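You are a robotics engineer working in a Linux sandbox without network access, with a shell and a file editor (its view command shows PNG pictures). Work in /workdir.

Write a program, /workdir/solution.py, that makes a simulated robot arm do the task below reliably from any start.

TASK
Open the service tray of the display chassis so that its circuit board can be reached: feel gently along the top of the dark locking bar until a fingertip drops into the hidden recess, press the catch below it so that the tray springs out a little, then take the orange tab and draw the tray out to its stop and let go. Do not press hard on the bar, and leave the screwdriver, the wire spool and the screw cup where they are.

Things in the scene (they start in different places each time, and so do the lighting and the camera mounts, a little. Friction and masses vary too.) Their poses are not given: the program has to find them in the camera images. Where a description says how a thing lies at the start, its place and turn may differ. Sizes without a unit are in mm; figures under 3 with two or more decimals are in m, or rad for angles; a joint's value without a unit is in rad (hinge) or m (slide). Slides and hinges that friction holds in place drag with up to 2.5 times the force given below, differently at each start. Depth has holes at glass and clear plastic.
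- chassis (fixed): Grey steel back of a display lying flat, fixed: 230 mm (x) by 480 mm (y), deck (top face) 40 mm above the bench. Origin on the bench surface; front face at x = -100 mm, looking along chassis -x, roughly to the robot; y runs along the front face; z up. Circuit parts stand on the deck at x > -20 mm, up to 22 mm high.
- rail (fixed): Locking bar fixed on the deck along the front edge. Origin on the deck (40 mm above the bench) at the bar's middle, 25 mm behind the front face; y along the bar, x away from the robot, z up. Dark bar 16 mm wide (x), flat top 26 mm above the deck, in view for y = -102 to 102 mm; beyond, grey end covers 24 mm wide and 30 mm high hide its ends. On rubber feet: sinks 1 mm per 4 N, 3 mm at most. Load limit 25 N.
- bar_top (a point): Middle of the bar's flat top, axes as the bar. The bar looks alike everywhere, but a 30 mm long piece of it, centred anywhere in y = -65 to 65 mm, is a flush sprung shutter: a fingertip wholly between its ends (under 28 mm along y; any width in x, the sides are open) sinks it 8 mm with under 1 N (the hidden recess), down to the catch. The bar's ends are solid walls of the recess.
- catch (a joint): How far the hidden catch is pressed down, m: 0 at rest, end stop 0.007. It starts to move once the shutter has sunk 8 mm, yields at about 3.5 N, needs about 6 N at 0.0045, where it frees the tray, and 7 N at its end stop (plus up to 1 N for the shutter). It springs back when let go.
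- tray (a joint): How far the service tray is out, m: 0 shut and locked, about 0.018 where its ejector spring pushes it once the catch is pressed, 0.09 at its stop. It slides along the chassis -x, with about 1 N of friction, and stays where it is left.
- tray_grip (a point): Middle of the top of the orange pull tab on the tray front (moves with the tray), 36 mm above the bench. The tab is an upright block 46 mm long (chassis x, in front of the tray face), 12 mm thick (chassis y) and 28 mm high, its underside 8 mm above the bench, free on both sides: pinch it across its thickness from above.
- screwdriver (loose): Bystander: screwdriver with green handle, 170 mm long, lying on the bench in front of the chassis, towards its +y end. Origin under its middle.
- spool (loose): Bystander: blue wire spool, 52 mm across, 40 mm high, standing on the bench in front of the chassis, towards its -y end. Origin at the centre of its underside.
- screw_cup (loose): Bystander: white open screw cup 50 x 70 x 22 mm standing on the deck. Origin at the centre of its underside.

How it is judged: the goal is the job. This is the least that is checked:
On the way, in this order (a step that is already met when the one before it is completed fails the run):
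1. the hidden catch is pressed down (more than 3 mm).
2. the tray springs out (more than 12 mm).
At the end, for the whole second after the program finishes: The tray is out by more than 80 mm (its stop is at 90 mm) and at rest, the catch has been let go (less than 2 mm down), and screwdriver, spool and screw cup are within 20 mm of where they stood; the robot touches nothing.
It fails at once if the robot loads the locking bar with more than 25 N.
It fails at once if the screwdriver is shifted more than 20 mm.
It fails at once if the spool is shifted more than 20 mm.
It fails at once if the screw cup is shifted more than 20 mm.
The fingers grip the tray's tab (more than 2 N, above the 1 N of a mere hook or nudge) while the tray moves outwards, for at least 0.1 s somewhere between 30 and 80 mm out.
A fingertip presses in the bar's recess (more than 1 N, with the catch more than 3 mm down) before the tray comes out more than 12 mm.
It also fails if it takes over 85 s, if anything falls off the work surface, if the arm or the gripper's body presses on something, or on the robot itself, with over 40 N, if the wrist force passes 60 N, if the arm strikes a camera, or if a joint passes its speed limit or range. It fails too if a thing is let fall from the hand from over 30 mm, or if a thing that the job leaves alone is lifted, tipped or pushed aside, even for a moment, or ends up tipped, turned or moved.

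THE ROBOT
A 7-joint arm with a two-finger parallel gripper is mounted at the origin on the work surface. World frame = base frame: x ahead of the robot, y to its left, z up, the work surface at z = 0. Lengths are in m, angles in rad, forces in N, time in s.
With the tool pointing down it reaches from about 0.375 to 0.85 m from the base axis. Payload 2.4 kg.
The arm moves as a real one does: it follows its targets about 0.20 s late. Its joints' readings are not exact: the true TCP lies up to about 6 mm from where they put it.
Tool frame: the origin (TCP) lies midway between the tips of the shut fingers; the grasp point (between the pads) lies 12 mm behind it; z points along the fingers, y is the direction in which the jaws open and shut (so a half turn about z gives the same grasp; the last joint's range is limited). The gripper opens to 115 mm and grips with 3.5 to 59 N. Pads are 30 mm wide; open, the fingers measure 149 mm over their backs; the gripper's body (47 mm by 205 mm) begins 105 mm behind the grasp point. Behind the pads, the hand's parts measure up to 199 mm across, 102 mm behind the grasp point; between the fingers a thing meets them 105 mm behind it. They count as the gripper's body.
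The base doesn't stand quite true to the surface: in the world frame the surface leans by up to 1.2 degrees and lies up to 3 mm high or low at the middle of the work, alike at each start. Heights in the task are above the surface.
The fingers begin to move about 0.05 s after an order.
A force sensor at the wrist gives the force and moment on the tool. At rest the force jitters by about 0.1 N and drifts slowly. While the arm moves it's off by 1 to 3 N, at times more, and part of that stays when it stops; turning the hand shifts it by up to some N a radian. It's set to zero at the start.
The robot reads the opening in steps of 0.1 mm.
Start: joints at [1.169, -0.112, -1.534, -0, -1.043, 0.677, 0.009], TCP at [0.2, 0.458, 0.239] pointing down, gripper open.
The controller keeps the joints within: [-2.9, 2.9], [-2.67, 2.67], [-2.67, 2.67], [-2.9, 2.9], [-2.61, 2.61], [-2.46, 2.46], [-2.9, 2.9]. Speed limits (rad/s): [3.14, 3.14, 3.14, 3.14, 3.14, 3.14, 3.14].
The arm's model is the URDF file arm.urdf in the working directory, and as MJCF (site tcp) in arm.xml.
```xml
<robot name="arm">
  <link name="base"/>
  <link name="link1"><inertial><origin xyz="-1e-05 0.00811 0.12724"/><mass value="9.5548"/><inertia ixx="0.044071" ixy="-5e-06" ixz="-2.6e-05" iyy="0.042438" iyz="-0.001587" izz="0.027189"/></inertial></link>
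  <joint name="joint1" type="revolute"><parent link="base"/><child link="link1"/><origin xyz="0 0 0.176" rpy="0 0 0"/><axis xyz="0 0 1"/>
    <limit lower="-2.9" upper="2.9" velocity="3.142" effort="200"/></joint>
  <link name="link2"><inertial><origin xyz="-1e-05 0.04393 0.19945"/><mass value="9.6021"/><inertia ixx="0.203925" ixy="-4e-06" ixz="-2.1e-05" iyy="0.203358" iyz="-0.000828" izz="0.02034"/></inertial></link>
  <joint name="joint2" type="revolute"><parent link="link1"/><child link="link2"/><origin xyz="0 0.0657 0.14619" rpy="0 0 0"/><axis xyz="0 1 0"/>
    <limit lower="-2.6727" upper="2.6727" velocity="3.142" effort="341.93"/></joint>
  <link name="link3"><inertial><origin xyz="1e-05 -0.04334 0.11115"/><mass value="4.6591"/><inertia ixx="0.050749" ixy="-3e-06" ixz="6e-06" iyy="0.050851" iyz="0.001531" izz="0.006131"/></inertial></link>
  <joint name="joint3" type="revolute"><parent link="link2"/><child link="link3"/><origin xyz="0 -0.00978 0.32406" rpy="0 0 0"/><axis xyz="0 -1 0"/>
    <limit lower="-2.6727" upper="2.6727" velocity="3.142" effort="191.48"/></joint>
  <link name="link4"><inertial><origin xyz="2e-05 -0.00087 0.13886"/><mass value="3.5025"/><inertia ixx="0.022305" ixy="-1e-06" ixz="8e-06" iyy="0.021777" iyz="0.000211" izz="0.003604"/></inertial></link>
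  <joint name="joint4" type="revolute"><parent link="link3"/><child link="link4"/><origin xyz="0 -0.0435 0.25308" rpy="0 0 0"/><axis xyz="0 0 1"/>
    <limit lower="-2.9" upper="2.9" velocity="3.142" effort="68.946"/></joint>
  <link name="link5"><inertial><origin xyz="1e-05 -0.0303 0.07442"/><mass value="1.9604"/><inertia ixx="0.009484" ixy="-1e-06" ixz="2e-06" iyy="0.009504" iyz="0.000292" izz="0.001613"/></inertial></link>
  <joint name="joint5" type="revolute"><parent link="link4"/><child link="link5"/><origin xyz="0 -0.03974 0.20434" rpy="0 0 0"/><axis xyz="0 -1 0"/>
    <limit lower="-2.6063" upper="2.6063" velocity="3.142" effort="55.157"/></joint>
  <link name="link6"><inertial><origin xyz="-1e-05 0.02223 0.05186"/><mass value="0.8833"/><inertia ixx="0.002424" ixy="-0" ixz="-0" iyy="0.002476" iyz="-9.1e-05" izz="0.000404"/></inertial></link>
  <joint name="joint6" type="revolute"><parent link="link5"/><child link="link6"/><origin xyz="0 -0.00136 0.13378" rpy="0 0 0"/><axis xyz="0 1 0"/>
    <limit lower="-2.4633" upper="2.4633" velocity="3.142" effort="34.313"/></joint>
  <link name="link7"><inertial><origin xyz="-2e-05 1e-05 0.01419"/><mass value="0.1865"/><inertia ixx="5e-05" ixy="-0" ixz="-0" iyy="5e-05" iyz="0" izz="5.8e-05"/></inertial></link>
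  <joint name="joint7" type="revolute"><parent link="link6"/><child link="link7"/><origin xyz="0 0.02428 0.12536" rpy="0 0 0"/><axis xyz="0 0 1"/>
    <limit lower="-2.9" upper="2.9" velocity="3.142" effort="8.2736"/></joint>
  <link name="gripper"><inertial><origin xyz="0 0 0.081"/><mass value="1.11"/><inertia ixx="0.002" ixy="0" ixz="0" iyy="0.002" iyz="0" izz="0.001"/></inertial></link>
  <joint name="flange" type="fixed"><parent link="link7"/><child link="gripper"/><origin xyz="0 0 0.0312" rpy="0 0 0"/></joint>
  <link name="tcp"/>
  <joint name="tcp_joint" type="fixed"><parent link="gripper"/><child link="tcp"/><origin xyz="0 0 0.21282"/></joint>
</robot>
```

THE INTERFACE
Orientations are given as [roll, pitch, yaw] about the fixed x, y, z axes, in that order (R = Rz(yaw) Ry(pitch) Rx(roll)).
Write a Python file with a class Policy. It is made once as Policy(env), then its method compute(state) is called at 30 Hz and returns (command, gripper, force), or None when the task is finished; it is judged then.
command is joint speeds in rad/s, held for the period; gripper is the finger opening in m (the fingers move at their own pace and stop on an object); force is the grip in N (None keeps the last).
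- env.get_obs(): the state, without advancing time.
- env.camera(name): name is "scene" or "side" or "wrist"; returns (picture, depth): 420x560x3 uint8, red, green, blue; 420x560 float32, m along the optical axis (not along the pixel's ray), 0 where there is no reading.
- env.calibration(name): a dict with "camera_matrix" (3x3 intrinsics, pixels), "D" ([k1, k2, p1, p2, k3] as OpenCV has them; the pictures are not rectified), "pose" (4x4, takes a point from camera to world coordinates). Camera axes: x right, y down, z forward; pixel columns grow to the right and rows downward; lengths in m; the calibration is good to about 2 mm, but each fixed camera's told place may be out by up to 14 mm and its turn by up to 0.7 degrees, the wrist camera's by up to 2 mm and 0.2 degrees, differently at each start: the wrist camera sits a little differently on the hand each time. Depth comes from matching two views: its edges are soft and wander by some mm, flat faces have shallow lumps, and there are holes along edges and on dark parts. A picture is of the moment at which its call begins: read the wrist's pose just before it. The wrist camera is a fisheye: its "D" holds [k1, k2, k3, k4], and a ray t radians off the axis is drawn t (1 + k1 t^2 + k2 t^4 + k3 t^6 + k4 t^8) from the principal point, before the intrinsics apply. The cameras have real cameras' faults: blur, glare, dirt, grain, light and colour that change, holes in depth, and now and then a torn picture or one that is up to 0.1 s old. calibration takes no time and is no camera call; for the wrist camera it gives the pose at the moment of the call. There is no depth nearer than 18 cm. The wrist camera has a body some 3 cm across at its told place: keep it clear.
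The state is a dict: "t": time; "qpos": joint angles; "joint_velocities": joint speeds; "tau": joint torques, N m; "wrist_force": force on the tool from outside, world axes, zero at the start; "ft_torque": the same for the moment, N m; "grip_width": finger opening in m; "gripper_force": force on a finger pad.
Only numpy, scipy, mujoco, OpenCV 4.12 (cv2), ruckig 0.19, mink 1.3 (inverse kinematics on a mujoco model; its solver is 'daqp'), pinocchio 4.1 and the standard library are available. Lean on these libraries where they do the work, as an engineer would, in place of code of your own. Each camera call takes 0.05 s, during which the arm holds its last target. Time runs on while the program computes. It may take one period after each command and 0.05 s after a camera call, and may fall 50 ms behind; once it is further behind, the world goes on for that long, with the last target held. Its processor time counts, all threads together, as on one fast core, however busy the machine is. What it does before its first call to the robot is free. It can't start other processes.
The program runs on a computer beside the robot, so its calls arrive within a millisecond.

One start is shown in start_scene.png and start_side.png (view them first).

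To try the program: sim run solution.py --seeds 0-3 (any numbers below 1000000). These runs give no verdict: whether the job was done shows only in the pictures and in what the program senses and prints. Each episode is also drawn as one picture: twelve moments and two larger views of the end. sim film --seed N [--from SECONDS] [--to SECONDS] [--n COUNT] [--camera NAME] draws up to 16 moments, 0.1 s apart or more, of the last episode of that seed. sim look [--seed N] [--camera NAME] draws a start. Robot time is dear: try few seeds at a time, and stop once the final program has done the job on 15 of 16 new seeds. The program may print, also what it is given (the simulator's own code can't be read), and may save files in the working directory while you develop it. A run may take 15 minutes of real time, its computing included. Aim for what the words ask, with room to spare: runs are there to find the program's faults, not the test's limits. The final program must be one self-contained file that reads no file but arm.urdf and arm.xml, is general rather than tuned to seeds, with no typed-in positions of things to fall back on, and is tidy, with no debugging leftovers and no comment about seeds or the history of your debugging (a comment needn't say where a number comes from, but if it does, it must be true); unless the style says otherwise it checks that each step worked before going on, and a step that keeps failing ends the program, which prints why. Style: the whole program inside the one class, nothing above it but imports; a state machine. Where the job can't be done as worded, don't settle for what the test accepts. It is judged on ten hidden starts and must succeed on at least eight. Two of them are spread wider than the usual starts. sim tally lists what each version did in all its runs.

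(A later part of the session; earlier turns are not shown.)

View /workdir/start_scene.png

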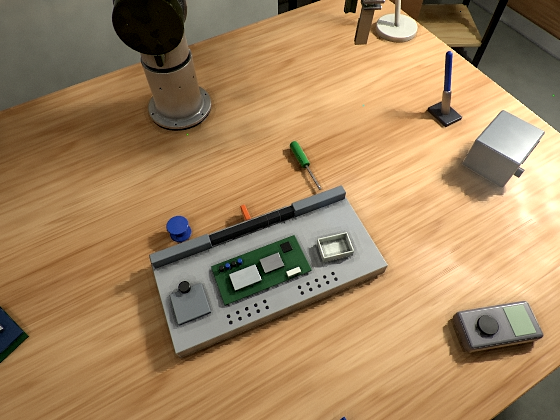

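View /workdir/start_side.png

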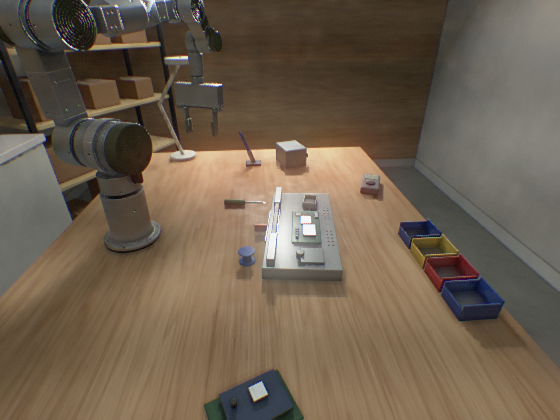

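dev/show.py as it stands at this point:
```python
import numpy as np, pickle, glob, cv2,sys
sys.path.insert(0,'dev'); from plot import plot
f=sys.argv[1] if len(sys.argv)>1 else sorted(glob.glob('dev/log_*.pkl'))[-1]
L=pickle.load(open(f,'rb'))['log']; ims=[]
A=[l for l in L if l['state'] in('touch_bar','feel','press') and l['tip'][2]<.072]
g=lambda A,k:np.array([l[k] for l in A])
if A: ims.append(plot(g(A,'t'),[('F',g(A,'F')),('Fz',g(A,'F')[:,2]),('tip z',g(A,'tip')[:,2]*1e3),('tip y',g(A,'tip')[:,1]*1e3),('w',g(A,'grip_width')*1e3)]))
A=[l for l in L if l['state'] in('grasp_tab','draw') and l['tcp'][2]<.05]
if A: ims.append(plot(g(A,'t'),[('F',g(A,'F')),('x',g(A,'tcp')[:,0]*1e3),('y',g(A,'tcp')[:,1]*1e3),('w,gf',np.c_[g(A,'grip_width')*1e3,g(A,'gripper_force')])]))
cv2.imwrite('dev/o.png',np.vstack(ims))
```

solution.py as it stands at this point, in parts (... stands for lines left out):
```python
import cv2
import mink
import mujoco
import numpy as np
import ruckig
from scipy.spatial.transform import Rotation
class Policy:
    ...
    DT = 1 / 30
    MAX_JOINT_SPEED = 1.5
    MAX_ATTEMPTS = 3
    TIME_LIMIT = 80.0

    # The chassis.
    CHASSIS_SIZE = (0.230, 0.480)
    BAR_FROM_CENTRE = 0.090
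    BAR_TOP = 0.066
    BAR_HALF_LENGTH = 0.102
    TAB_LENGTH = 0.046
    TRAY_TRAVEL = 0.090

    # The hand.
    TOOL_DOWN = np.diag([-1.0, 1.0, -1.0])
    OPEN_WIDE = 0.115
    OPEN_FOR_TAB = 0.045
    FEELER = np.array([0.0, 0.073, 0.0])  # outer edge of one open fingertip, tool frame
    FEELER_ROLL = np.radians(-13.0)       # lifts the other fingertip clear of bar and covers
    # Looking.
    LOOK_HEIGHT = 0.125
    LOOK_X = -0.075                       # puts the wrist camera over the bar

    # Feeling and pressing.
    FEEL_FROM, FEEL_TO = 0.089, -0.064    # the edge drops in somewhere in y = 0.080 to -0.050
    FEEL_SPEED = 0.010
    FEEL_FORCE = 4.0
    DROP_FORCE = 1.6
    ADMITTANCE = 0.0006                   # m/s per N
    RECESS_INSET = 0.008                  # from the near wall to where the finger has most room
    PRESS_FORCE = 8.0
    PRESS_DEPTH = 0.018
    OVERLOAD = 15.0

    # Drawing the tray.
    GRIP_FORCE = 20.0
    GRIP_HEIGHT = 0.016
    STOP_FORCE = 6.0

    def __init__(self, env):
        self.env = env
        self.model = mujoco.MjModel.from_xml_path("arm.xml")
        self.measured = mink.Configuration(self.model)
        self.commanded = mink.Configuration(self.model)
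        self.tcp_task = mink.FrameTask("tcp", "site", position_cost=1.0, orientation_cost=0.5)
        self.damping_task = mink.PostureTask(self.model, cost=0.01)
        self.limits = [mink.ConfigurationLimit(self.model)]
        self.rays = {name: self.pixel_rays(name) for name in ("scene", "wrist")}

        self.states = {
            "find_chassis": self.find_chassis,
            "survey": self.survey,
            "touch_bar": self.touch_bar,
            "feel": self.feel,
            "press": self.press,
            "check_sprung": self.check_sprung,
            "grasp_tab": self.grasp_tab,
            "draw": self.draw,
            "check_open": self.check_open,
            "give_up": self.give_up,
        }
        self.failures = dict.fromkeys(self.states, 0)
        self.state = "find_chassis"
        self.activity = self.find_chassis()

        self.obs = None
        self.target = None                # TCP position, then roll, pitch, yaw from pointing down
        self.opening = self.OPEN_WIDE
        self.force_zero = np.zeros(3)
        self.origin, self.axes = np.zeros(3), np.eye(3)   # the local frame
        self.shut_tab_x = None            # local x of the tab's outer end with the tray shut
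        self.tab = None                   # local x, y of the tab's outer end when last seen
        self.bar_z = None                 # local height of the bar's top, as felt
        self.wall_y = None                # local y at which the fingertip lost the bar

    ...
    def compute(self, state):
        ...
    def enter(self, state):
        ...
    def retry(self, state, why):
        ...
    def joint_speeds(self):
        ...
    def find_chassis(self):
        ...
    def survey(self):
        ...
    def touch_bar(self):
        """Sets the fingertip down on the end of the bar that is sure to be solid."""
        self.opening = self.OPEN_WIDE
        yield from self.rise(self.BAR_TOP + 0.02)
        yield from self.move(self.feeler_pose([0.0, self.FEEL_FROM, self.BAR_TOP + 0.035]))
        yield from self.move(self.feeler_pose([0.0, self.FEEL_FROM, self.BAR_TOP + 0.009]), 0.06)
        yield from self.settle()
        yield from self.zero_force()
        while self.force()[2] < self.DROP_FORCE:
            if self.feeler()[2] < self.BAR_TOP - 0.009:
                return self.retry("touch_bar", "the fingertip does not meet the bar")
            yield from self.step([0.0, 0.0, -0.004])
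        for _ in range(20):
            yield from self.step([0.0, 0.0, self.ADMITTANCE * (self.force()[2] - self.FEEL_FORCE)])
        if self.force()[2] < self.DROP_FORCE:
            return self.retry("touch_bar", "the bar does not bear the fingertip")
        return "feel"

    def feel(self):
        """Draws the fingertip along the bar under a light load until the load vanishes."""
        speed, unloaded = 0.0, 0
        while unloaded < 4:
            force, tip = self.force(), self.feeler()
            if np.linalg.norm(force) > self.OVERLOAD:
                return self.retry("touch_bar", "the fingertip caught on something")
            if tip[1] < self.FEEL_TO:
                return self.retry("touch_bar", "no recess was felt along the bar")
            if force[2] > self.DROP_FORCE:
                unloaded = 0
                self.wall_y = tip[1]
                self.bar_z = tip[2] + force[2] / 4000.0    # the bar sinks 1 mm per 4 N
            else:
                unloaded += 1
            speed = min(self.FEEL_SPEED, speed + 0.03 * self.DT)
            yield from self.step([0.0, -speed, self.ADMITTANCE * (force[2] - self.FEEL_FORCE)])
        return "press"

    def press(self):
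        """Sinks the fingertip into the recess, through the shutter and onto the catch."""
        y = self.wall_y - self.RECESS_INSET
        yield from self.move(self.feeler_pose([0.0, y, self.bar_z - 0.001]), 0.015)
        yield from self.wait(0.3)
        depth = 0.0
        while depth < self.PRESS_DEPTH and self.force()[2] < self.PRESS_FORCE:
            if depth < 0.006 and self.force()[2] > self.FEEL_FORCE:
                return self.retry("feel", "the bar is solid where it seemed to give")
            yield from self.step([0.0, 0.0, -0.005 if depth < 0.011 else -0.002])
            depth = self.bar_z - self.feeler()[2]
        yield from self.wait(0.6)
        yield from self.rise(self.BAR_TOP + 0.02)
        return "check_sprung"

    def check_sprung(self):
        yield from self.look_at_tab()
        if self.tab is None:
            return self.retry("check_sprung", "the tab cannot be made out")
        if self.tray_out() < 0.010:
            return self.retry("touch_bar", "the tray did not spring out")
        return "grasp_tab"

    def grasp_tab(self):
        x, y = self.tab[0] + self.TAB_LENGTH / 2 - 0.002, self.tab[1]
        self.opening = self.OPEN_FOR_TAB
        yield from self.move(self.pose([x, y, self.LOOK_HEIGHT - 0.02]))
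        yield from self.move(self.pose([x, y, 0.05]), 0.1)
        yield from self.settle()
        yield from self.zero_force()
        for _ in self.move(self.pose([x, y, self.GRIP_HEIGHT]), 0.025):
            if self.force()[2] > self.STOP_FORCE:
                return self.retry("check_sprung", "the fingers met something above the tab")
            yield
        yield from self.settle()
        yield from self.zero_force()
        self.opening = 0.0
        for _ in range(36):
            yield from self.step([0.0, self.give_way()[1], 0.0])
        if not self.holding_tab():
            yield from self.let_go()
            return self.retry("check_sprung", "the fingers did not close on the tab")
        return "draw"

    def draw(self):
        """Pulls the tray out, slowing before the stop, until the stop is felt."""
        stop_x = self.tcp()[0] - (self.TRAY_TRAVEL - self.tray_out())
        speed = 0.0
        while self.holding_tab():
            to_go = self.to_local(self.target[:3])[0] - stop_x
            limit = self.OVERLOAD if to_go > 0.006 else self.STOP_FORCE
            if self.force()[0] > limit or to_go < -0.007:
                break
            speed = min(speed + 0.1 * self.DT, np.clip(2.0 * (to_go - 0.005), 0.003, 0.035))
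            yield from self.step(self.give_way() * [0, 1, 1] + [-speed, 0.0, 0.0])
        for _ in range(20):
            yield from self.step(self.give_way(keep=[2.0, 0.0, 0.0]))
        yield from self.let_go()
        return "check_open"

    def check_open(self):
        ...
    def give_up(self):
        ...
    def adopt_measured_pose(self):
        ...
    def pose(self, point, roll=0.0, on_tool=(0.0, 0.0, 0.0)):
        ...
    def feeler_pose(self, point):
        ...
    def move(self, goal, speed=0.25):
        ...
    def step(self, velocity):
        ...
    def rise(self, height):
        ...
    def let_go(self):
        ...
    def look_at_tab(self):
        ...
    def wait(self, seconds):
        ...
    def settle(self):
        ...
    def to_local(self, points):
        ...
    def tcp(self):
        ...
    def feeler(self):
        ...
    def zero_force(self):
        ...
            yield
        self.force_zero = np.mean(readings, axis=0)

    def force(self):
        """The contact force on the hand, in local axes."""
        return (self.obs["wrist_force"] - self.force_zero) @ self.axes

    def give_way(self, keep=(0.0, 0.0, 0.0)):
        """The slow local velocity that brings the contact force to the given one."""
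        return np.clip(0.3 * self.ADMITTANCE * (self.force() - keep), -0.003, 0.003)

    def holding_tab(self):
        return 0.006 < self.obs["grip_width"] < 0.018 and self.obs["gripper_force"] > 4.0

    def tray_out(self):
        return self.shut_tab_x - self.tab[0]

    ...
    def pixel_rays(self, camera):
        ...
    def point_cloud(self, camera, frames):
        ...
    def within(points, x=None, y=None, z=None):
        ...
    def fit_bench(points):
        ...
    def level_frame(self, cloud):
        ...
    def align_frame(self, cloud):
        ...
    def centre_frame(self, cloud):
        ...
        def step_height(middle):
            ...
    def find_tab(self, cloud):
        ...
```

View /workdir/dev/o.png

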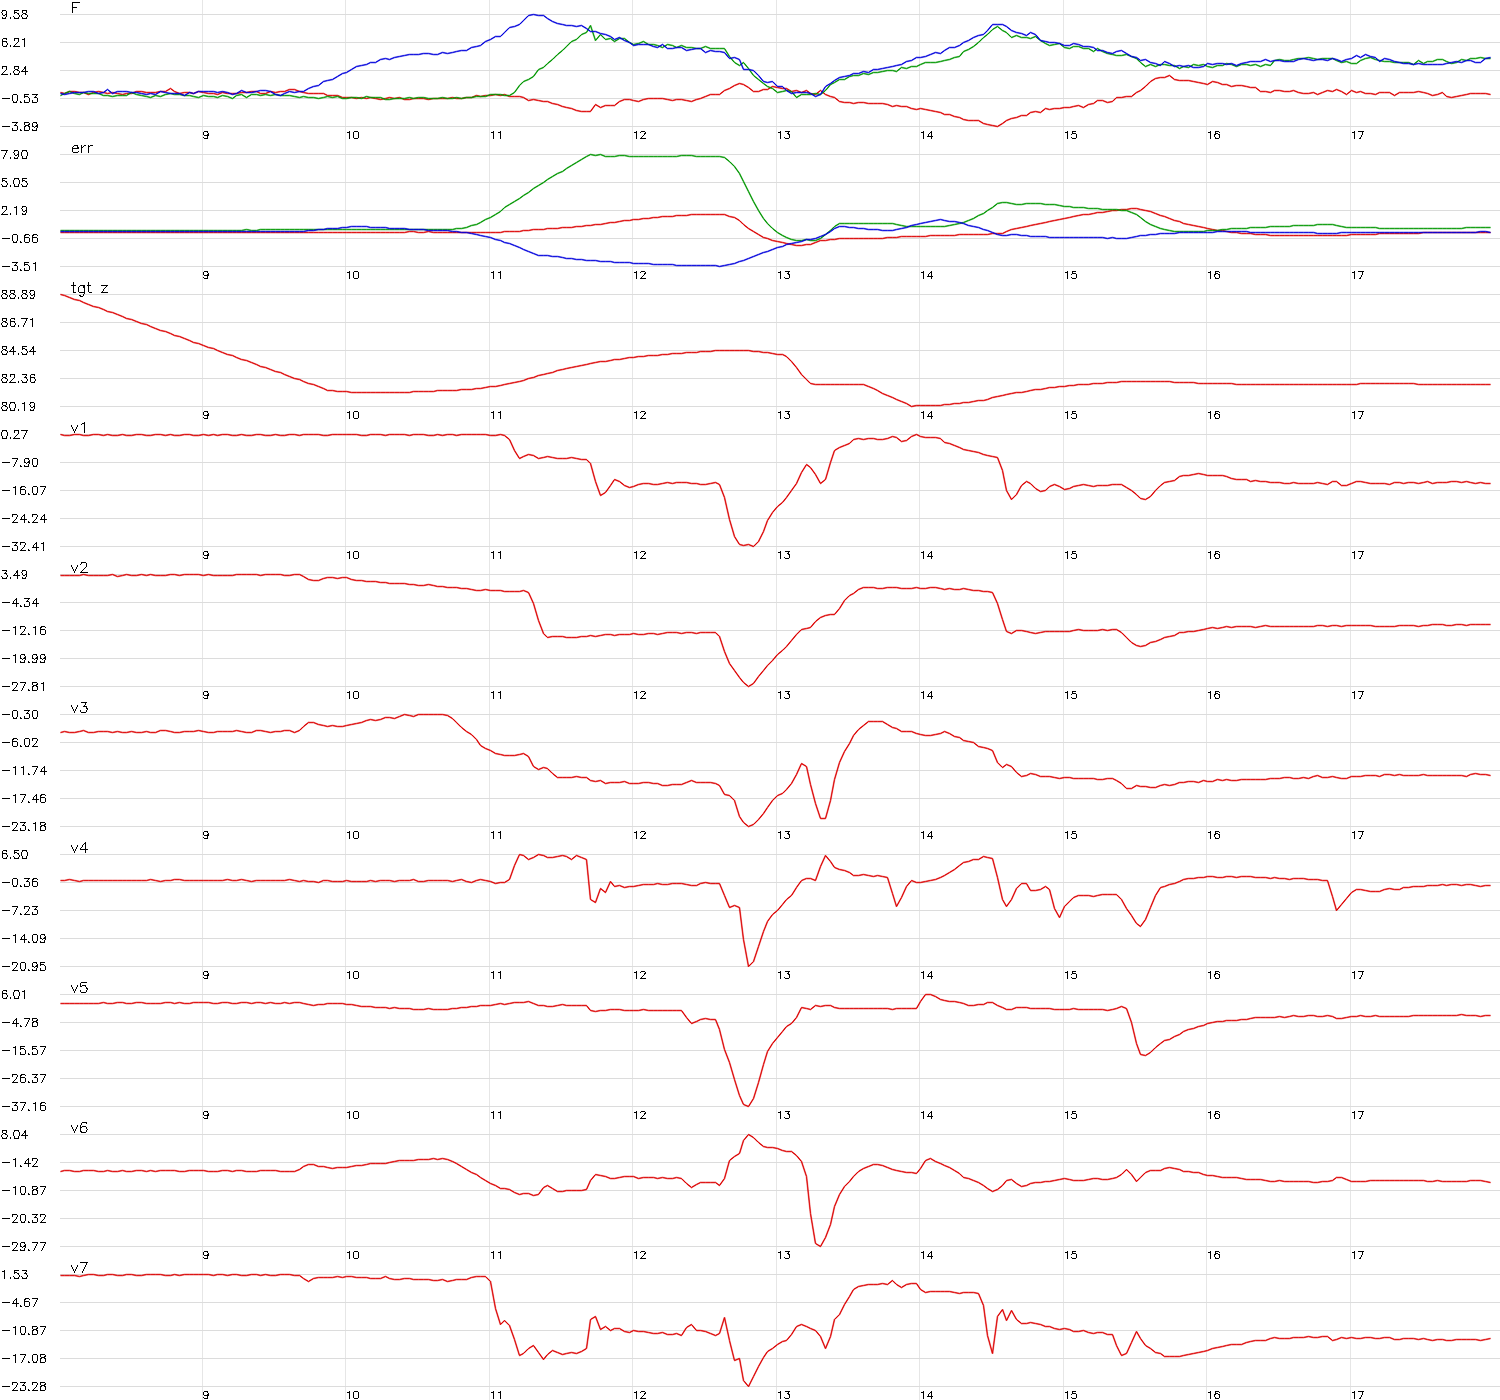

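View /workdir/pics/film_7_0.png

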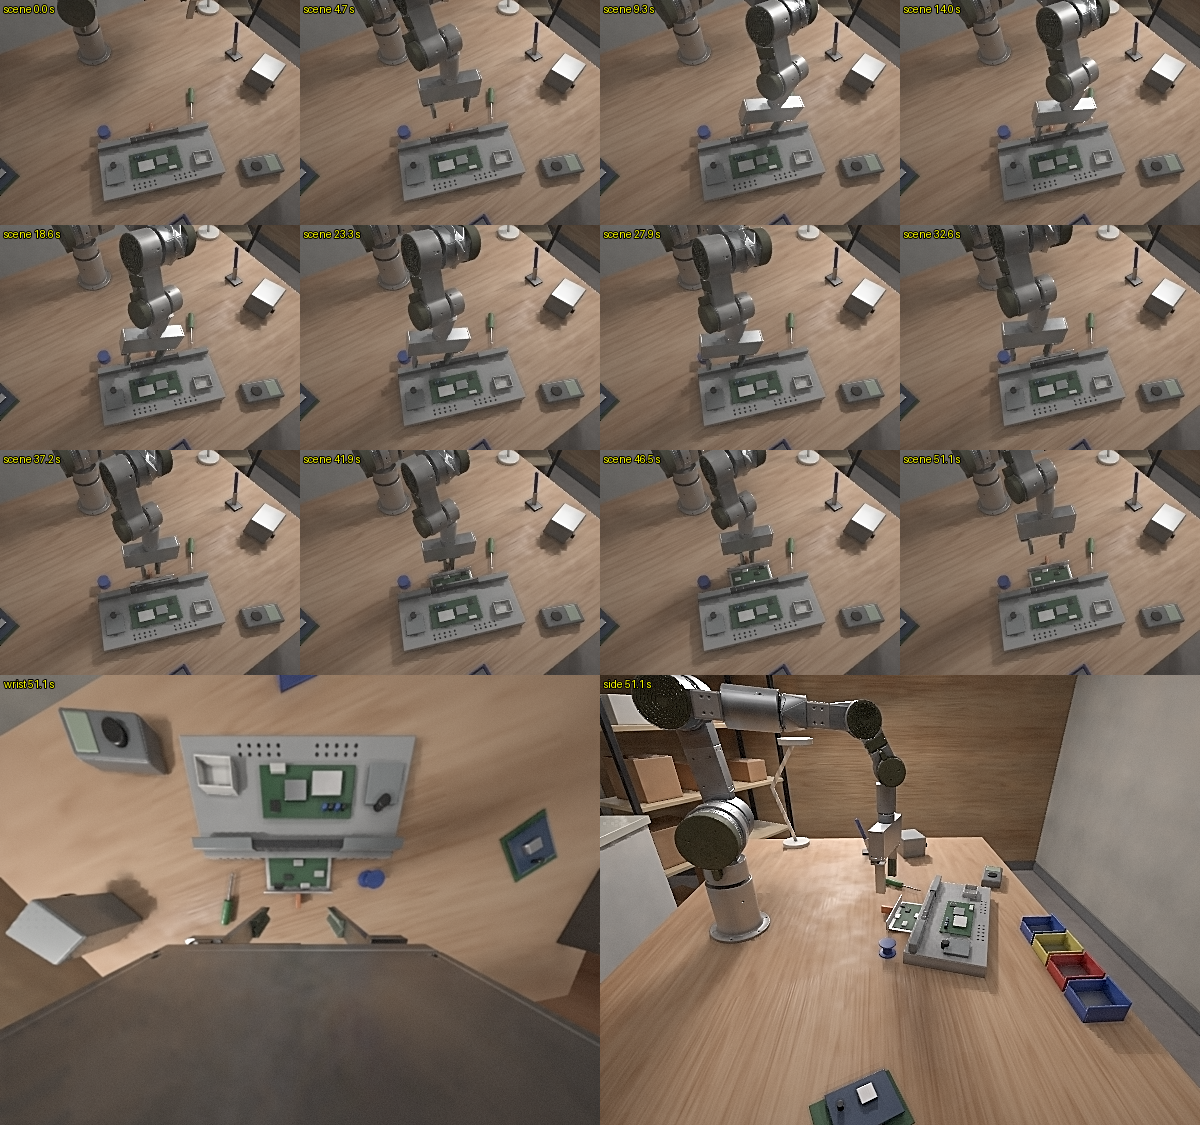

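```bash
cd /workdir; python - <<'E'
s=open('solution.py').read()
def r(a,b):
    global s
    assert s.count(a)==1,a
    s=s.replace(a,b)
r("""    FEEL_FORCE = 4.0
    DROP_FORCE = 1.6
""","""    FEEL_RAMP = 0.003                     # m/s^2; joint friction upsets a quicker start
    FEEL_FORCE = 3.0
    DROP_FORCE = 1.4
""")
r("""    PRESS_FORCE = 8.0
    PRESS_DEPTH = 0.018
""","""    PRESS_DEPTH = 0.0145                  # the catch frees the tray at 0.0125 and stops at 0.015
    PRESS_FORCE = 11.0
""")
r("GRIP_FORCE = 20.0","GRIP_FORCE = 14.0")
r("STOP_FORCE = 6.0","STOP_FORCE = 5.0")
r("speed + 0.03 * self.DT","speed + self.FEEL_RAMP * self.DT")
r("yield from self.step([0.0, 0.0, -0.004])","yield from self.step([0.0, 0.0, -0.003])")
r("""self.BAR_TOP + 0.009]), 0.06)""","""self.BAR_TOP + 0.008]), 0.06)""")
r("""                return self.retry("feel", "the bar is solid where it seemed to give")
""","""                return "feel"             # the fingertip had only skipped: the bar is solid here
""")
r("""        yield from self.wait(0.6)
""","""        self.feel_from = min(self.FEEL_FROM, self.wall_y + 0.025)
        yield from self.wait(0.6)
""")
s=s.replace("[0.0, self.FEEL_FROM,","[0.0, self.feel_from,")
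r("""        self.bar_z = None  ""","""        self.feel_from = self.FEEL_FROM   # local y at which the fingertip is set down
        self.bar_z = None  """)
r("""                return self.retry("touch_bar", "no recess""","""                self.feel_from = self.FEEL_FROM
                return self.retry("touch_bar", "no recess""")
r("np.clip(0.3 * self.ADMITTANCE * (self.force() - keep), -0.003, 0.003)","np.clip(self.ADMITTANCE * (self.force() - keep), -0.005, 0.005)")
r("min(speed + 0.1 * self.DT, np.clip(2.0 * (to_go - 0.005), 0.003, 0.035))","min(speed + 0.015 * self.DT, np.clip(1.5 * (to_go - 0.003), 0.003, 0.025))")
r("""        for _ in range(20):
            yield from self.step(self.give_way(keep=[2.0, 0.0, 0.0]))""","""        for _ in range(30):
            yield from self.step(self.give_way(keep=[2.0, 0.0, 0.0]))""")
open('solution.py','w').write(s)
E
cat solution.py dev/wrap.py > dev/t.py; sim run dev/t.py --seeds 0-2 | tee dev/last.txt; python dev/show.py $(grep -o 'dev/log.*pkl' dev/last.txt | head -1)
```

View /workdir/dev/o.png

```text
seed 0: ran (55.05 s, 0.05 s of it while the program computed)
  peaks (forces smoothed over 0.04 s; joint_speed as a share of its limit): {'wrist_N': 19.29, 'joint_speed': 0.21}
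  printed:
    2.6 find_chassis -> survey tab None wall None barz None F [ 6.1 -5.  -0.4] w 115.1 ('org', array([615.1,   8.7,   0. ]), array([  0.  ,   0.  , -18.69]))
    4.4 survey -> touch_bar tab [-73.3   1. ] wall None barz None F [ 5.4 -4.  -0.3] w 115.1 ('org', array([623.9,  11. ,   6. ]), array([ -0.13,  -0.67, -18.31]))
    10.8 touch_bar -> feel tab [-73.3   1. ] wall None barz None F [-0.5 -0.4  3.7] w 114.9 
    12.9 feel -> press tab [-73.3   1. ] wall 84.1 barz 66.4 F [0.6 0.7 1.3] w 115.1 
    13.9 press -> feel tab [-73.3   1. ] wall 84.1 barz 66.4 F [-0.5  3.   3.2] w 115.1 
    28.0 feel -> press tab [-73.3   1. ] wall -44.0 barz 66.5 F [-0.  -0.2  0.1] w 115.1 
    33.9 press -> check_sprung tab [-73.3   1. ] wall -44.0 barz 66.5 F [1.  0.2 1.6] w 115.1 
    36.3 check_sprung -> grasp_tab tab [-90.    0.2] wall -44.0 barz 66.5 F [ 0.1 -0.1  0.5] w 115.1 
    42.7 grasp_tab -> draw tab [-90.    0.2] wall -44.0 barz 66.5 F [-2.4  4.2  7.1] w 12.0 
    50.9 draw -> check_open tab [-90.    0.2] wall -44.0 barz 66.5 F [-0.3 -0.3 -0.2] w 45.0 
    Done: the tray is 91 mm out.
    53.6 check_open -> end tab [-164.6    1. ] wall -44.0 barz 66.5 F [ 0.1 -0.1 -0.1] w 115.1 
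    feel Fz 1.0..6.0 maxFxy 6.5 | press maxF [2.4 2.8 7.8] depth 14.9 | draw maxF [ 5.4  5.6 18.8] travel 75.8
    dev/log_1799224342423609282.pkl
seed 1: ran (45.15 s, 0.08 s of it while the program computed)
  peaks (forces smoothed over 0.04 s; joint_speed as a share of its limit): {'wrist_N': 11.94, 'joint_speed': 0.22}
  printed:
    2.5 find_chassis -> survey tab None wall None barz None F [-3.4 -1.7 -0.7] w 115.1 ('org', array([584.4,  12.3,   0. ]), array([ 0.  ,  0.  , -6.71]))
    4.3 survey -> touch_bar tab [-74.    1.2] wall None barz None F [-4.3 -0.4 -0.5] w 115.1 ('org', array([584.6,  11.3,   3.7]), array([-0.4 , -0.61, -6.36]))
    10.0 touch_bar -> feel tab [-74.    1.2] wall None barz None F [-0.9  0.2  4. ] w 115.1 
    12.0 feel -> press tab [-74.    1.2] wall 83.5 barz 68.5 F [0.8 0.7 1. ] w 115.1 
    12.9 press -> feel tab [-74.    1.2] wall 83.5 barz 68.5 F [-0.2  2.7  3.1] w 115.1 
    17.6 feel -> press tab [-74.    1.2] wall 48.7 barz 68.4 F [-0.1  0.2  0.1] w 115.1 
    23.5 press -> check_sprung tab [-74.    1.2] wall 48.7 barz 68.4 F [ 0.7 -0.2 -0.1] w 115.1 
    25.7 check_sprung -> grasp_tab tab [-95.4   1. ] wall 48.7 barz 68.4 F [ 0.2 -0.7 -0.5] w 115.1 
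    32.1 grasp_tab -> draw tab [-95.4   1. ] wall 48.7 barz 68.4 F [-0.4 -0.3  0.8] w 12.0 
    41.0 draw -> check_open tab [-95.4   1. ] wall 48.7 barz 68.4 F [0.4 0.  0.2] w 45.0 
    Done: the tray is 90 mm out.
    43.7 check_open -> end tab [-163.8    1. ] wall 48.7 barz 68.4 F [ 0.1 -0.2 -0.1] w 115.1 
    feel Fz 0.9..5.3 maxFxy 5.1 | press maxF [1.7 2.7 7.7] depth 14.9 | draw maxF [ 5.7  5.8 10. ] travel 74.8
    dev/log_1799224321450775339.pkl
seed 2: ran (49.33 s)
  peaks (forces smoothed over 0.04 s; joint_speed as a share of its limit): {'wrist_N': 13.09, 'joint_speed': 0.23}
  printed:
    2.8 find_chassis -> survey tab None wall None barz None F [-0.8 -0.8 -1.2] w 115.1 ('org', array([630. , -60.6,   0. ]), array([0.  , 0.  , 3.05]))
    4.6 survey -> touch_bar tab [-75.    0.2] wall None barz None F [-1.1 -0.8  0.1] w 115.1 ('org', array([638. , -71.2,   8.1]), array([-0.65, -0.57,  2.7 ]))
    11.4 touch_bar -> feel tab [-75.    0.2] wall None barz None F [-0.6  0.2  3.9] w 115.1 
    22.6 feel -> press tab [-75.    0.2] wall -2.9 barz 65.1 F [ 0.3 -0.  -0. ] w 115.1 
    28.5 press -> check_sprung tab [-75.    0.2] wall -2.9 barz 65.1 F [0.9 0.8 0.8] w 115.1 
    30.7 check_sprung -> grasp_tab tab [-92.1   0.1] wall -2.9 barz 65.1 F [-0.1 -0.1 -0.4] w 115.1 
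    37.1 grasp_tab -> draw tab [-92.1   0.1] wall -2.9 barz 65.1 F [0.2 5.4 3. ] w 12.0 
    45.2 draw -> check_open tab [-92.1   0.1] wall -2.9 barz 65.1 F [-0.3 -0.1 -0.1] w 45.0 
    Done: the tray is 89 mm out.
    47.9 check_open -> end tab [-164.4   -0.2] wall -2.9 barz 65.1 F [-0.3  0.1  0.1] w 115.1 
    feel Fz 1.3..5.4 maxFxy 5.9 | press maxF [1.7 0.7 7.5] depth 14.9 | draw maxF [ 5.7  8.5 11.4] travel 75.8
    dev/log_1799224332893901029.pkl
seed 0 drawn, picture: /workdir/pics/film_10_0.png
seed 1 drawn, picture: /workdir/pics/film_10_1.png
seed 2 drawn, picture: /workdir/pics/film_10_2.png
3 run
```

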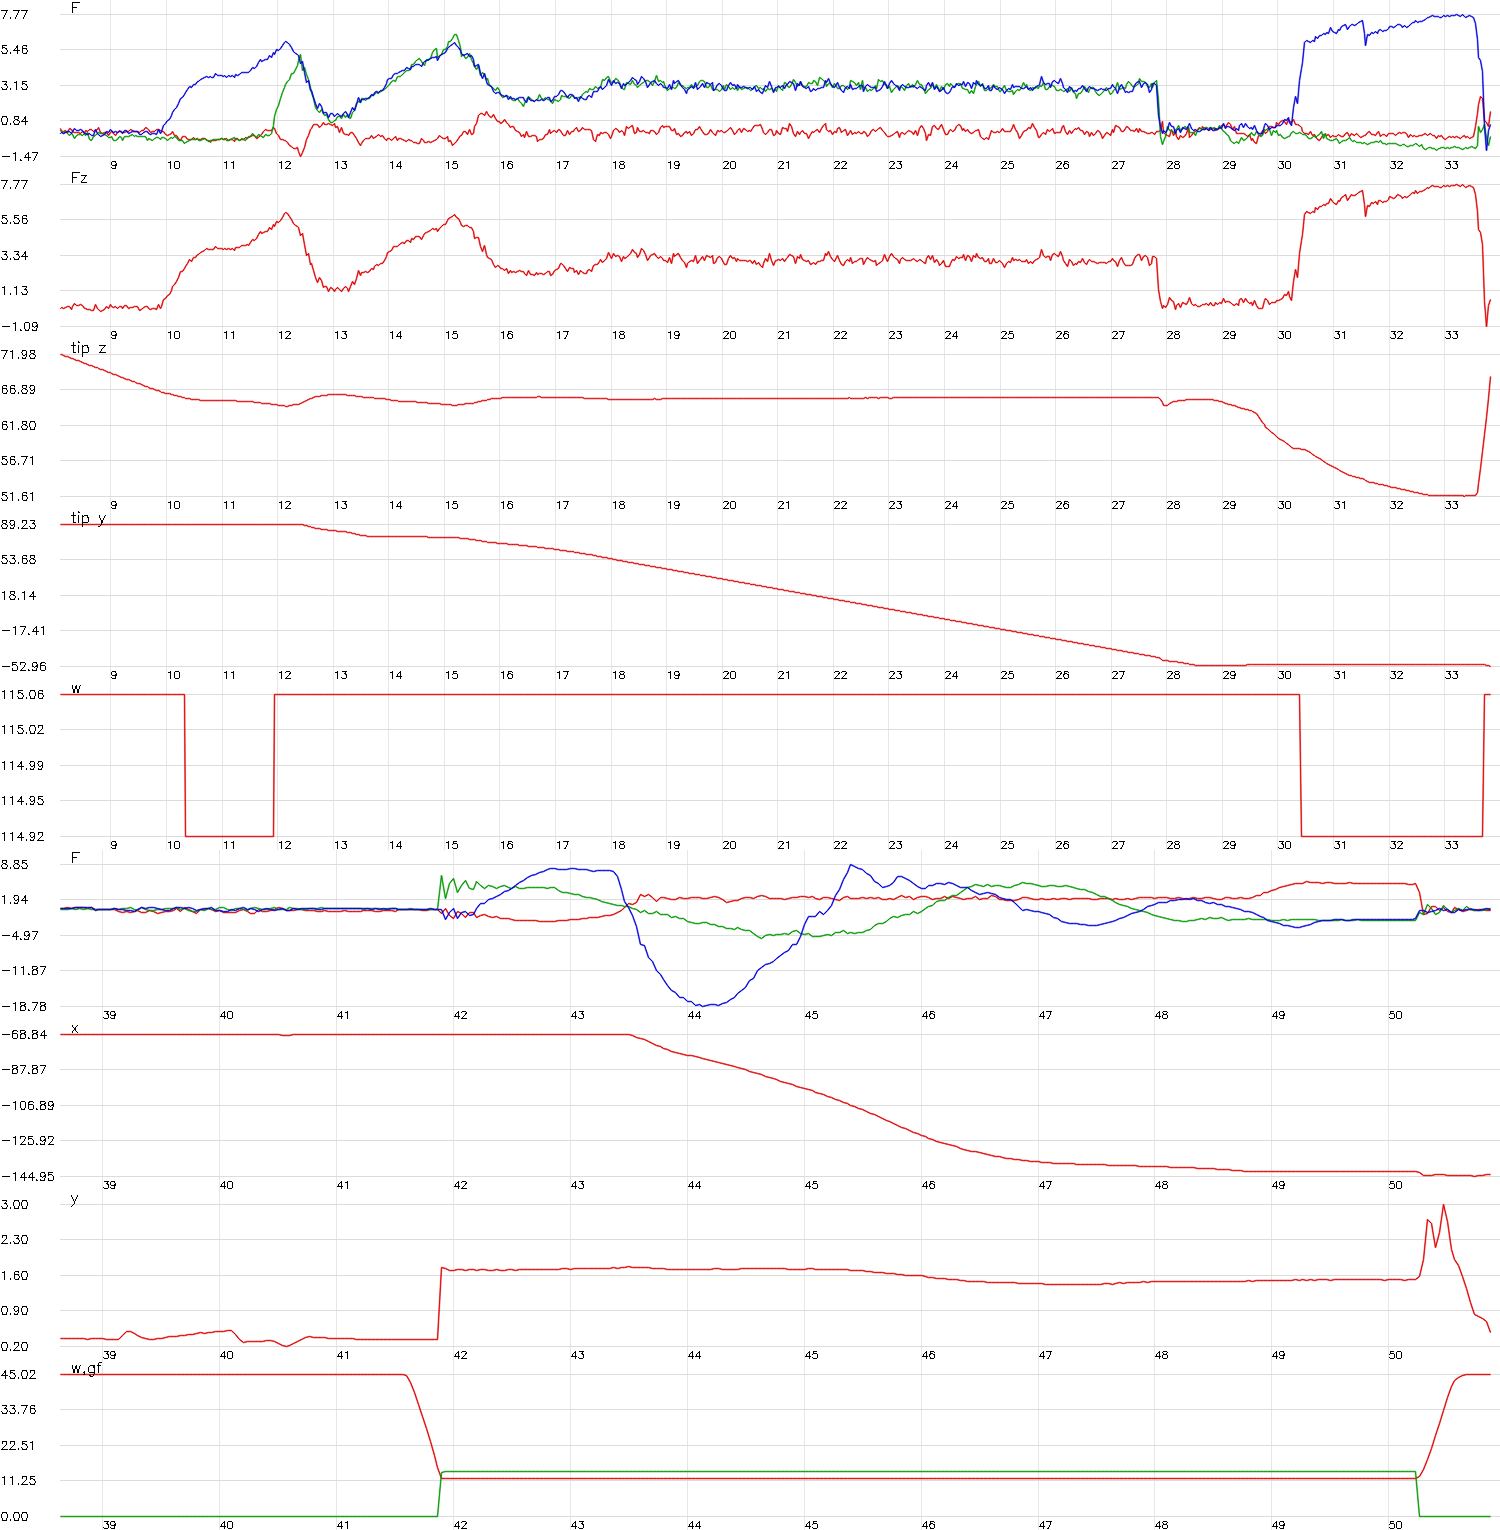

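```bash
cd /workdir; python - <<'E'
s=open('solution.py').read()
def r(a,b):
    global s
    assert s.count(a)==1,a
    s=s.replace(a,b)
a=s.index("    def feel(self):"); b=s.index("    def check_sprung(self):")
s=s[:a]+'''    def feel(self):
        """Draws the fingertip along the bar under a light load until it drops in."""
        speed = 0.0
        while True:
            force, tip = self.force(), self.feeler()
            if np.linalg.norm(force) > self.OVERLOAD:
                return self.retry("touch_bar", "the fingertip caught on something")
            if tip[1] < self.FEEL_TO:
                self.feel_from = self.FEEL_FROM
                return self.retry("touch_bar", "no recess was felt along the bar")
            speed = min(self.FEEL_SPEED, speed + self.FEEL_RAMP * self.DT)
            if force[2] > self.CONTACT_FORCE:
                self.wall_y = tip[1]
                self.bar_z += 0.1 * (tip[2] + force[2] / self.BAR_STIFFNESS - self.bar_z)
            elif tip[2] < self.bar_z - self.DROP_DEPTH:
                return "press"
            else:
                # Nothing bears the fingertip: go no further than the middle of a recess.
                ahead = self.to_local(self.target[:3])[1] - self.feeler_tcp_y(self.wall_y - self.RECESS_INSET)
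                speed = np.clip(5.0 * ahead, 0.0, speed)
            yield from self.step([0.0, -speed, self.ADMITTANCE * (force[2] - self.FEEL_FORCE)])

    def press(self):
        """Sinks the fingertip through the shutter's travel and presses the catch."""
        self.feel_from = min(self.FEEL_FROM, self.wall_y + 0.025)
        depth = self.DROP_DEPTH
        while depth < self.PRESS_DEPTH and np.linalg.norm(self.force()) < self.PRESS_FORCE:
            yield from self.step([0.0, 0.0, -0.005 if depth < 0.011 else -0.002])
            depth = self.bar_z - self.feeler()[2]
        yield from self.wait(0.6)
        yield from self.rise(self.BAR_TOP + 0.02)
        return "check_sprung"

'''+s[b:]
r("""                ahead = self.to_local(self.target[:3])[1] - self.feeler_tcp_y(self.wall_y - self.RECESS_INSET)
                speed = np.clip(5.0 * ahead, 0.0, speed)
""","""                middle = self.feeler_pose([0.0, self.wall_y - self.RECESS_INSET, tip[2]])
                speed = np.clip(5.0 * (self.target - middle)[:3] @ self.axes[:, 1], 0.0, speed)
""")
s=s.replace("DROP_FORCE","CONTACT_FORCE")
r("""    FEEL_FORCE = 3.0
    CONTACT_FORCE = 1.4
""","""    FEEL_FORCE = 3.5
    CONTACT_FORCE = 1.8
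    DROP_DEPTH = 0.0025
""")
r("""    BAR_HALF_LENGTH = 0.102
""","""    BAR_HALF_LENGTH = 0.102
    BAR_STIFFNESS = 4000.0
""")
r("""does not bear the fingertip")
""","""does not bear the fingertip")
        self.wall_y = self.feeler()[1]
        self.bar_z = self.feeler()[2] + self.force()[2] / self.BAR_STIFFNESS
""")
r("# local y at which the fingertip lost the bar","# local y at which the bar last bore the fingertip")
r("""        for _ in range(36):
            yield from self.step([0.0, self.give_way()[1], 0.0])
""","""        yield from self.wait(1.0)
""")
r("""self.step(self.give_way() * [0, 1, 1] + [-speed, 0.0, 0.0])""","self.step([-speed, 0.0, 0.0])")
r("""        for _ in range(30):
            yield from self.step(self.give_way(keep=[2.0, 0.0, 0.0]))
""","""        yield from self.wait(0.3)
""")
a=s.index("    def give_way"); b=s.index("    def holding_tab")
s=s[:a]+s[b:]
open('solution.py','w').write(s)
E
cat solution.py dev/wrap.py > dev/t.py; sim run dev/t.py --seeds 0-3 | tee dev/last.txt; python dev/show.py $(grep -o 'dev/log.*pkl' dev/last.txt | head -1)
```

View /workdir/dev/o.png

```text
seed 0: ran (56.37 s)
  peaks (forces smoothed over 0.04 s; joint_speed as a share of its limit): {'wrist_N': 11.58, 'joint_speed': 0.21}
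  printed:
    2.5 find_chassis -> survey tab None wall None barz None F [ 6.1 -4.3 -0.3] w 115.1 ('org', array([614.9,   9.2,   0. ]), array([  0.  ,   0.  , -18.43]))
    4.4 survey -> touch_bar tab [-74.7   0.3] wall None barz None F [ 5.4 -4.1 -0.4] w 115.1 ('org', array([624.1,  11.4,   5.9]), array([ -0.12,  -0.67, -18.29]))
    10.8 touch_bar -> feel tab [-74.7   0.3] wall 89.3 barz 66.2 F [-0.5 -0.5  4.2] w 114.9 
    29.4 feel -> press tab [-74.7   0.3] wall -44.4 barz 66.5 F [-0.1 -0.4  0.5] w 115.1 
    34.3 press -> check_sprung tab [-74.7   0.3] wall -44.4 barz 66.5 F [ 0.  -0.   0.2] w 115.1 
    36.7 check_sprung -> grasp_tab tab [-92.6   0.2] wall -44.4 barz 66.5 F [0.1 0.1 0.2] w 115.1 
    42.9 grasp_tab -> draw tab [-92.6   0.2] wall -44.4 barz 66.5 F [-0.8  3.4 -0.2] w 12.0 
    52.2 draw -> check_open tab [-92.6   0.2] wall -44.4 barz 66.5 F [ 0.1 -0.1 -0.2] w 45.0 
    Done: the tray is 90 mm out.
    54.9 check_open -> end tab [-164.8    0.4] wall -44.4 barz 66.5 F [ 0. -0.  0.] w 115.1 
    feel Fz -0.1..7.2 maxFxy 5.9 | press maxF [2.1 1.  7.8] depth 14.9 | draw maxF [ 3.   7.3 11.3] travel 79.2
    dev/log_1799224446878964637.pkl
seed 1: ran (44.26 s, 0.06 s of it while the program computed)
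  peaks (forces smoothed over 0.04 s; joint_speed as a share of its limit): {'wrist_N': 11.81, 'joint_speed': 0.22}
  printed:
    2.4 find_chassis -> survey tab None wall None barz None F [-4.  -1.8 -0.4] w 115.1 ('org', array([586.1,  12.4,   0. ]), array([ 0.  ,  0.  , -6.34]))
    4.2 survey -> touch_bar tab [-74.7   0.9] wall None barz None F [-4.3 -0.3 -0.6] w 115.1 ('org', array([584.5,  11.5,   3.7]), array([-0.38, -0.63, -6.38]))
    10.0 touch_bar -> feel tab [-74.7   0.9] wall 89.4 barz 68.3 F [-1.   0.   4.5] w 114.9 
    19.0 feel -> press tab [-74.7   0.9] wall 48.4 barz 68.3 F [-0.  -0.5  0.2] w 115.1 
    23.8 press -> check_sprung tab [-74.7   0.9] wall 48.4 barz 68.3 F [ 0.4 -0.1  0.7] w 115.1 
    25.9 check_sprung -> grasp_tab tab [-95.6   1. ] wall 48.4 barz 68.3 F [ 0.4 -0.7 -0.6] w 115.1 
    32.2 grasp_tab -> draw tab [-95.6   1. ] wall 48.4 barz 68.3 F [-0.4 -2.4  0.5] w 12.0 
    40.1 draw -> check_open tab [-95.6   1. ] wall 48.4 barz 68.3 F [-0.5 -0.4 -0.1] w 45.0 
    Done: the tray is 91 mm out.
    42.8 check_open -> end tab [-165.3    0.6] wall 48.4 barz 68.3 F [ 0.  -0.2 -0. ] w 115.1 
    feel Fz -0.2..6.6 maxFxy 6.3 | press maxF [1.9 1.3 7.7] depth 14.9 | draw maxF [ 5.8  6.3 12.6] travel 75.3
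    dev/log_1799224425795940029.pkl
seed 2: ran (49.9 s)
  peaks (forces smoothed over 0.04 s; joint_speed as a share of its limit): {'wrist_N': 13.56, 'joint_speed': 0.23}
  printed:
    2.8 find_chassis -> survey tab None wall None barz None F [-0.8 -0.8 -1.2] w 115.1 ('org', array([630. , -60.6,   0. ]), array([0.  , 0.  , 3.05]))
    4.6 survey -> touch_bar tab [-75.    0.2] wall None barz None F [-1.1 -0.8  0.1] w 115.1 ('org', array([638. , -71.2,   8.1]), array([-0.65, -0.57,  2.7 ]))
    11.4 touch_bar -> feel tab [-75.    0.2] wall 89.3 barz 65.2 F [-0.8  0.5  4.5] w 115.1 
    23.7 feel -> press tab [-75.    0.2] wall -2.9 barz 65.0 F [-0.2  0.4  0.6] w 115.1 
    28.5 press -> check_sprung tab [-75.    0.2] wall -2.9 barz 65.0 F [0.9 0.9 0.8] w 115.1 
    30.7 check_sprung -> grasp_tab tab [-92.1   0.1] wall -2.9 barz 65.0 F [-0.1 -0.1 -0.4] w 115.1 
    37.0 grasp_tab -> draw tab [-92.1   0.1] wall -2.9 barz 65.0 F [-0.1  4.5  0.6] w 12.0 
    45.8 draw -> check_open tab [-92.1   0.1] wall -2.9 barz 65.0 F [-0.2 -0.2 -0.1] w 45.0 
    Done: the tray is 88 mm out.
    48.5 check_open -> end tab [-162.6   -0.6] wall -2.9 barz 65.0 F [ 0.   0.2 -0.1] w 115.1 
    feel Fz -0.1..5.8 maxFxy 6.0 | press maxF [1.8 1.4 7.5] depth 14.9 | draw maxF [ 5.6  6.5 13.5] travel 78.6
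    dev/log_1799224430971828722.pkl
seed 3: ran (53.63 s)
  peaks (forces smoothed over 0.04 s; joint_speed as a share of its limit): {'wrist_N': 11.19, 'joint_speed': 0.23}
  printed:
    2.4 find_chassis -> survey tab None wall None barz None F [-0.4 -1.   0.3] w 115.1 ('org', array([509.9,  49.7,   0. ]), array([ 0. ,  0. , 16.9]))
    4.2 survey -> touch_bar tab [-74.2   0.7] wall None barz None F [-0.1 -0.8 -0.5] w 115.1 ('org', array([516.6,  47.6,   6.8]), array([-0.55, -0.46, 16.76]))
    11.5 touch_bar -> feel tab [-74.2   0.7] wall 89.3 barz 63.7 F [-0.9  0.1  4.2] w 114.9 
    28.1 feel -> press tab [-74.2   0.7] wall -48.4 barz 64.0 F [-0.2  0.   0. ] w 115.1 
    32.9 press -> check_sprung tab [-74.2   0.7] wall -48.4 barz 64.0 F [ 0.4 -0.8  0.5] w 115.1 
    35.2 check_sprung -> grasp_tab tab [-93.4   0.3] wall -48.4 barz 64.0 F [ 0.1 -0.2 -0.4] w 115.1 
    41.4 grasp_tab -> draw tab [-93.4   0.3] wall -48.4 barz 64.0 F [-0.1  0.4  0.1] w 12.0 
    49.5 draw -> check_open tab [-93.4   0.3] wall -48.4 barz 64.0 F [0.2 0.  0. ] w 45.0 
    Done: the tray is 89 mm out.
    52.2 check_open -> end tab [-162.9   -0.4] wall -48.4 barz 64.0 F [ 0.1  0.1 -0.3] w 115.1 
    feel Fz -0.6..4.9 maxFxy 5.0 | press maxF [2.8 1.5 7.5] depth 14.9 | draw maxF [ 6.6  3.4 11.8] travel 75.7
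    dev/log_1799224437391162586.pkl
seed 0 drawn, picture: /workdir/pics/film_14_0.png
seed 1 drawn, picture: /workdir/pics/film_14_1.png
seed 2 drawn, picture: /workdir/pics/film_14_2.png
seed 3 drawn, picture: /workdir/pics/film_14_3.png
4 run
```

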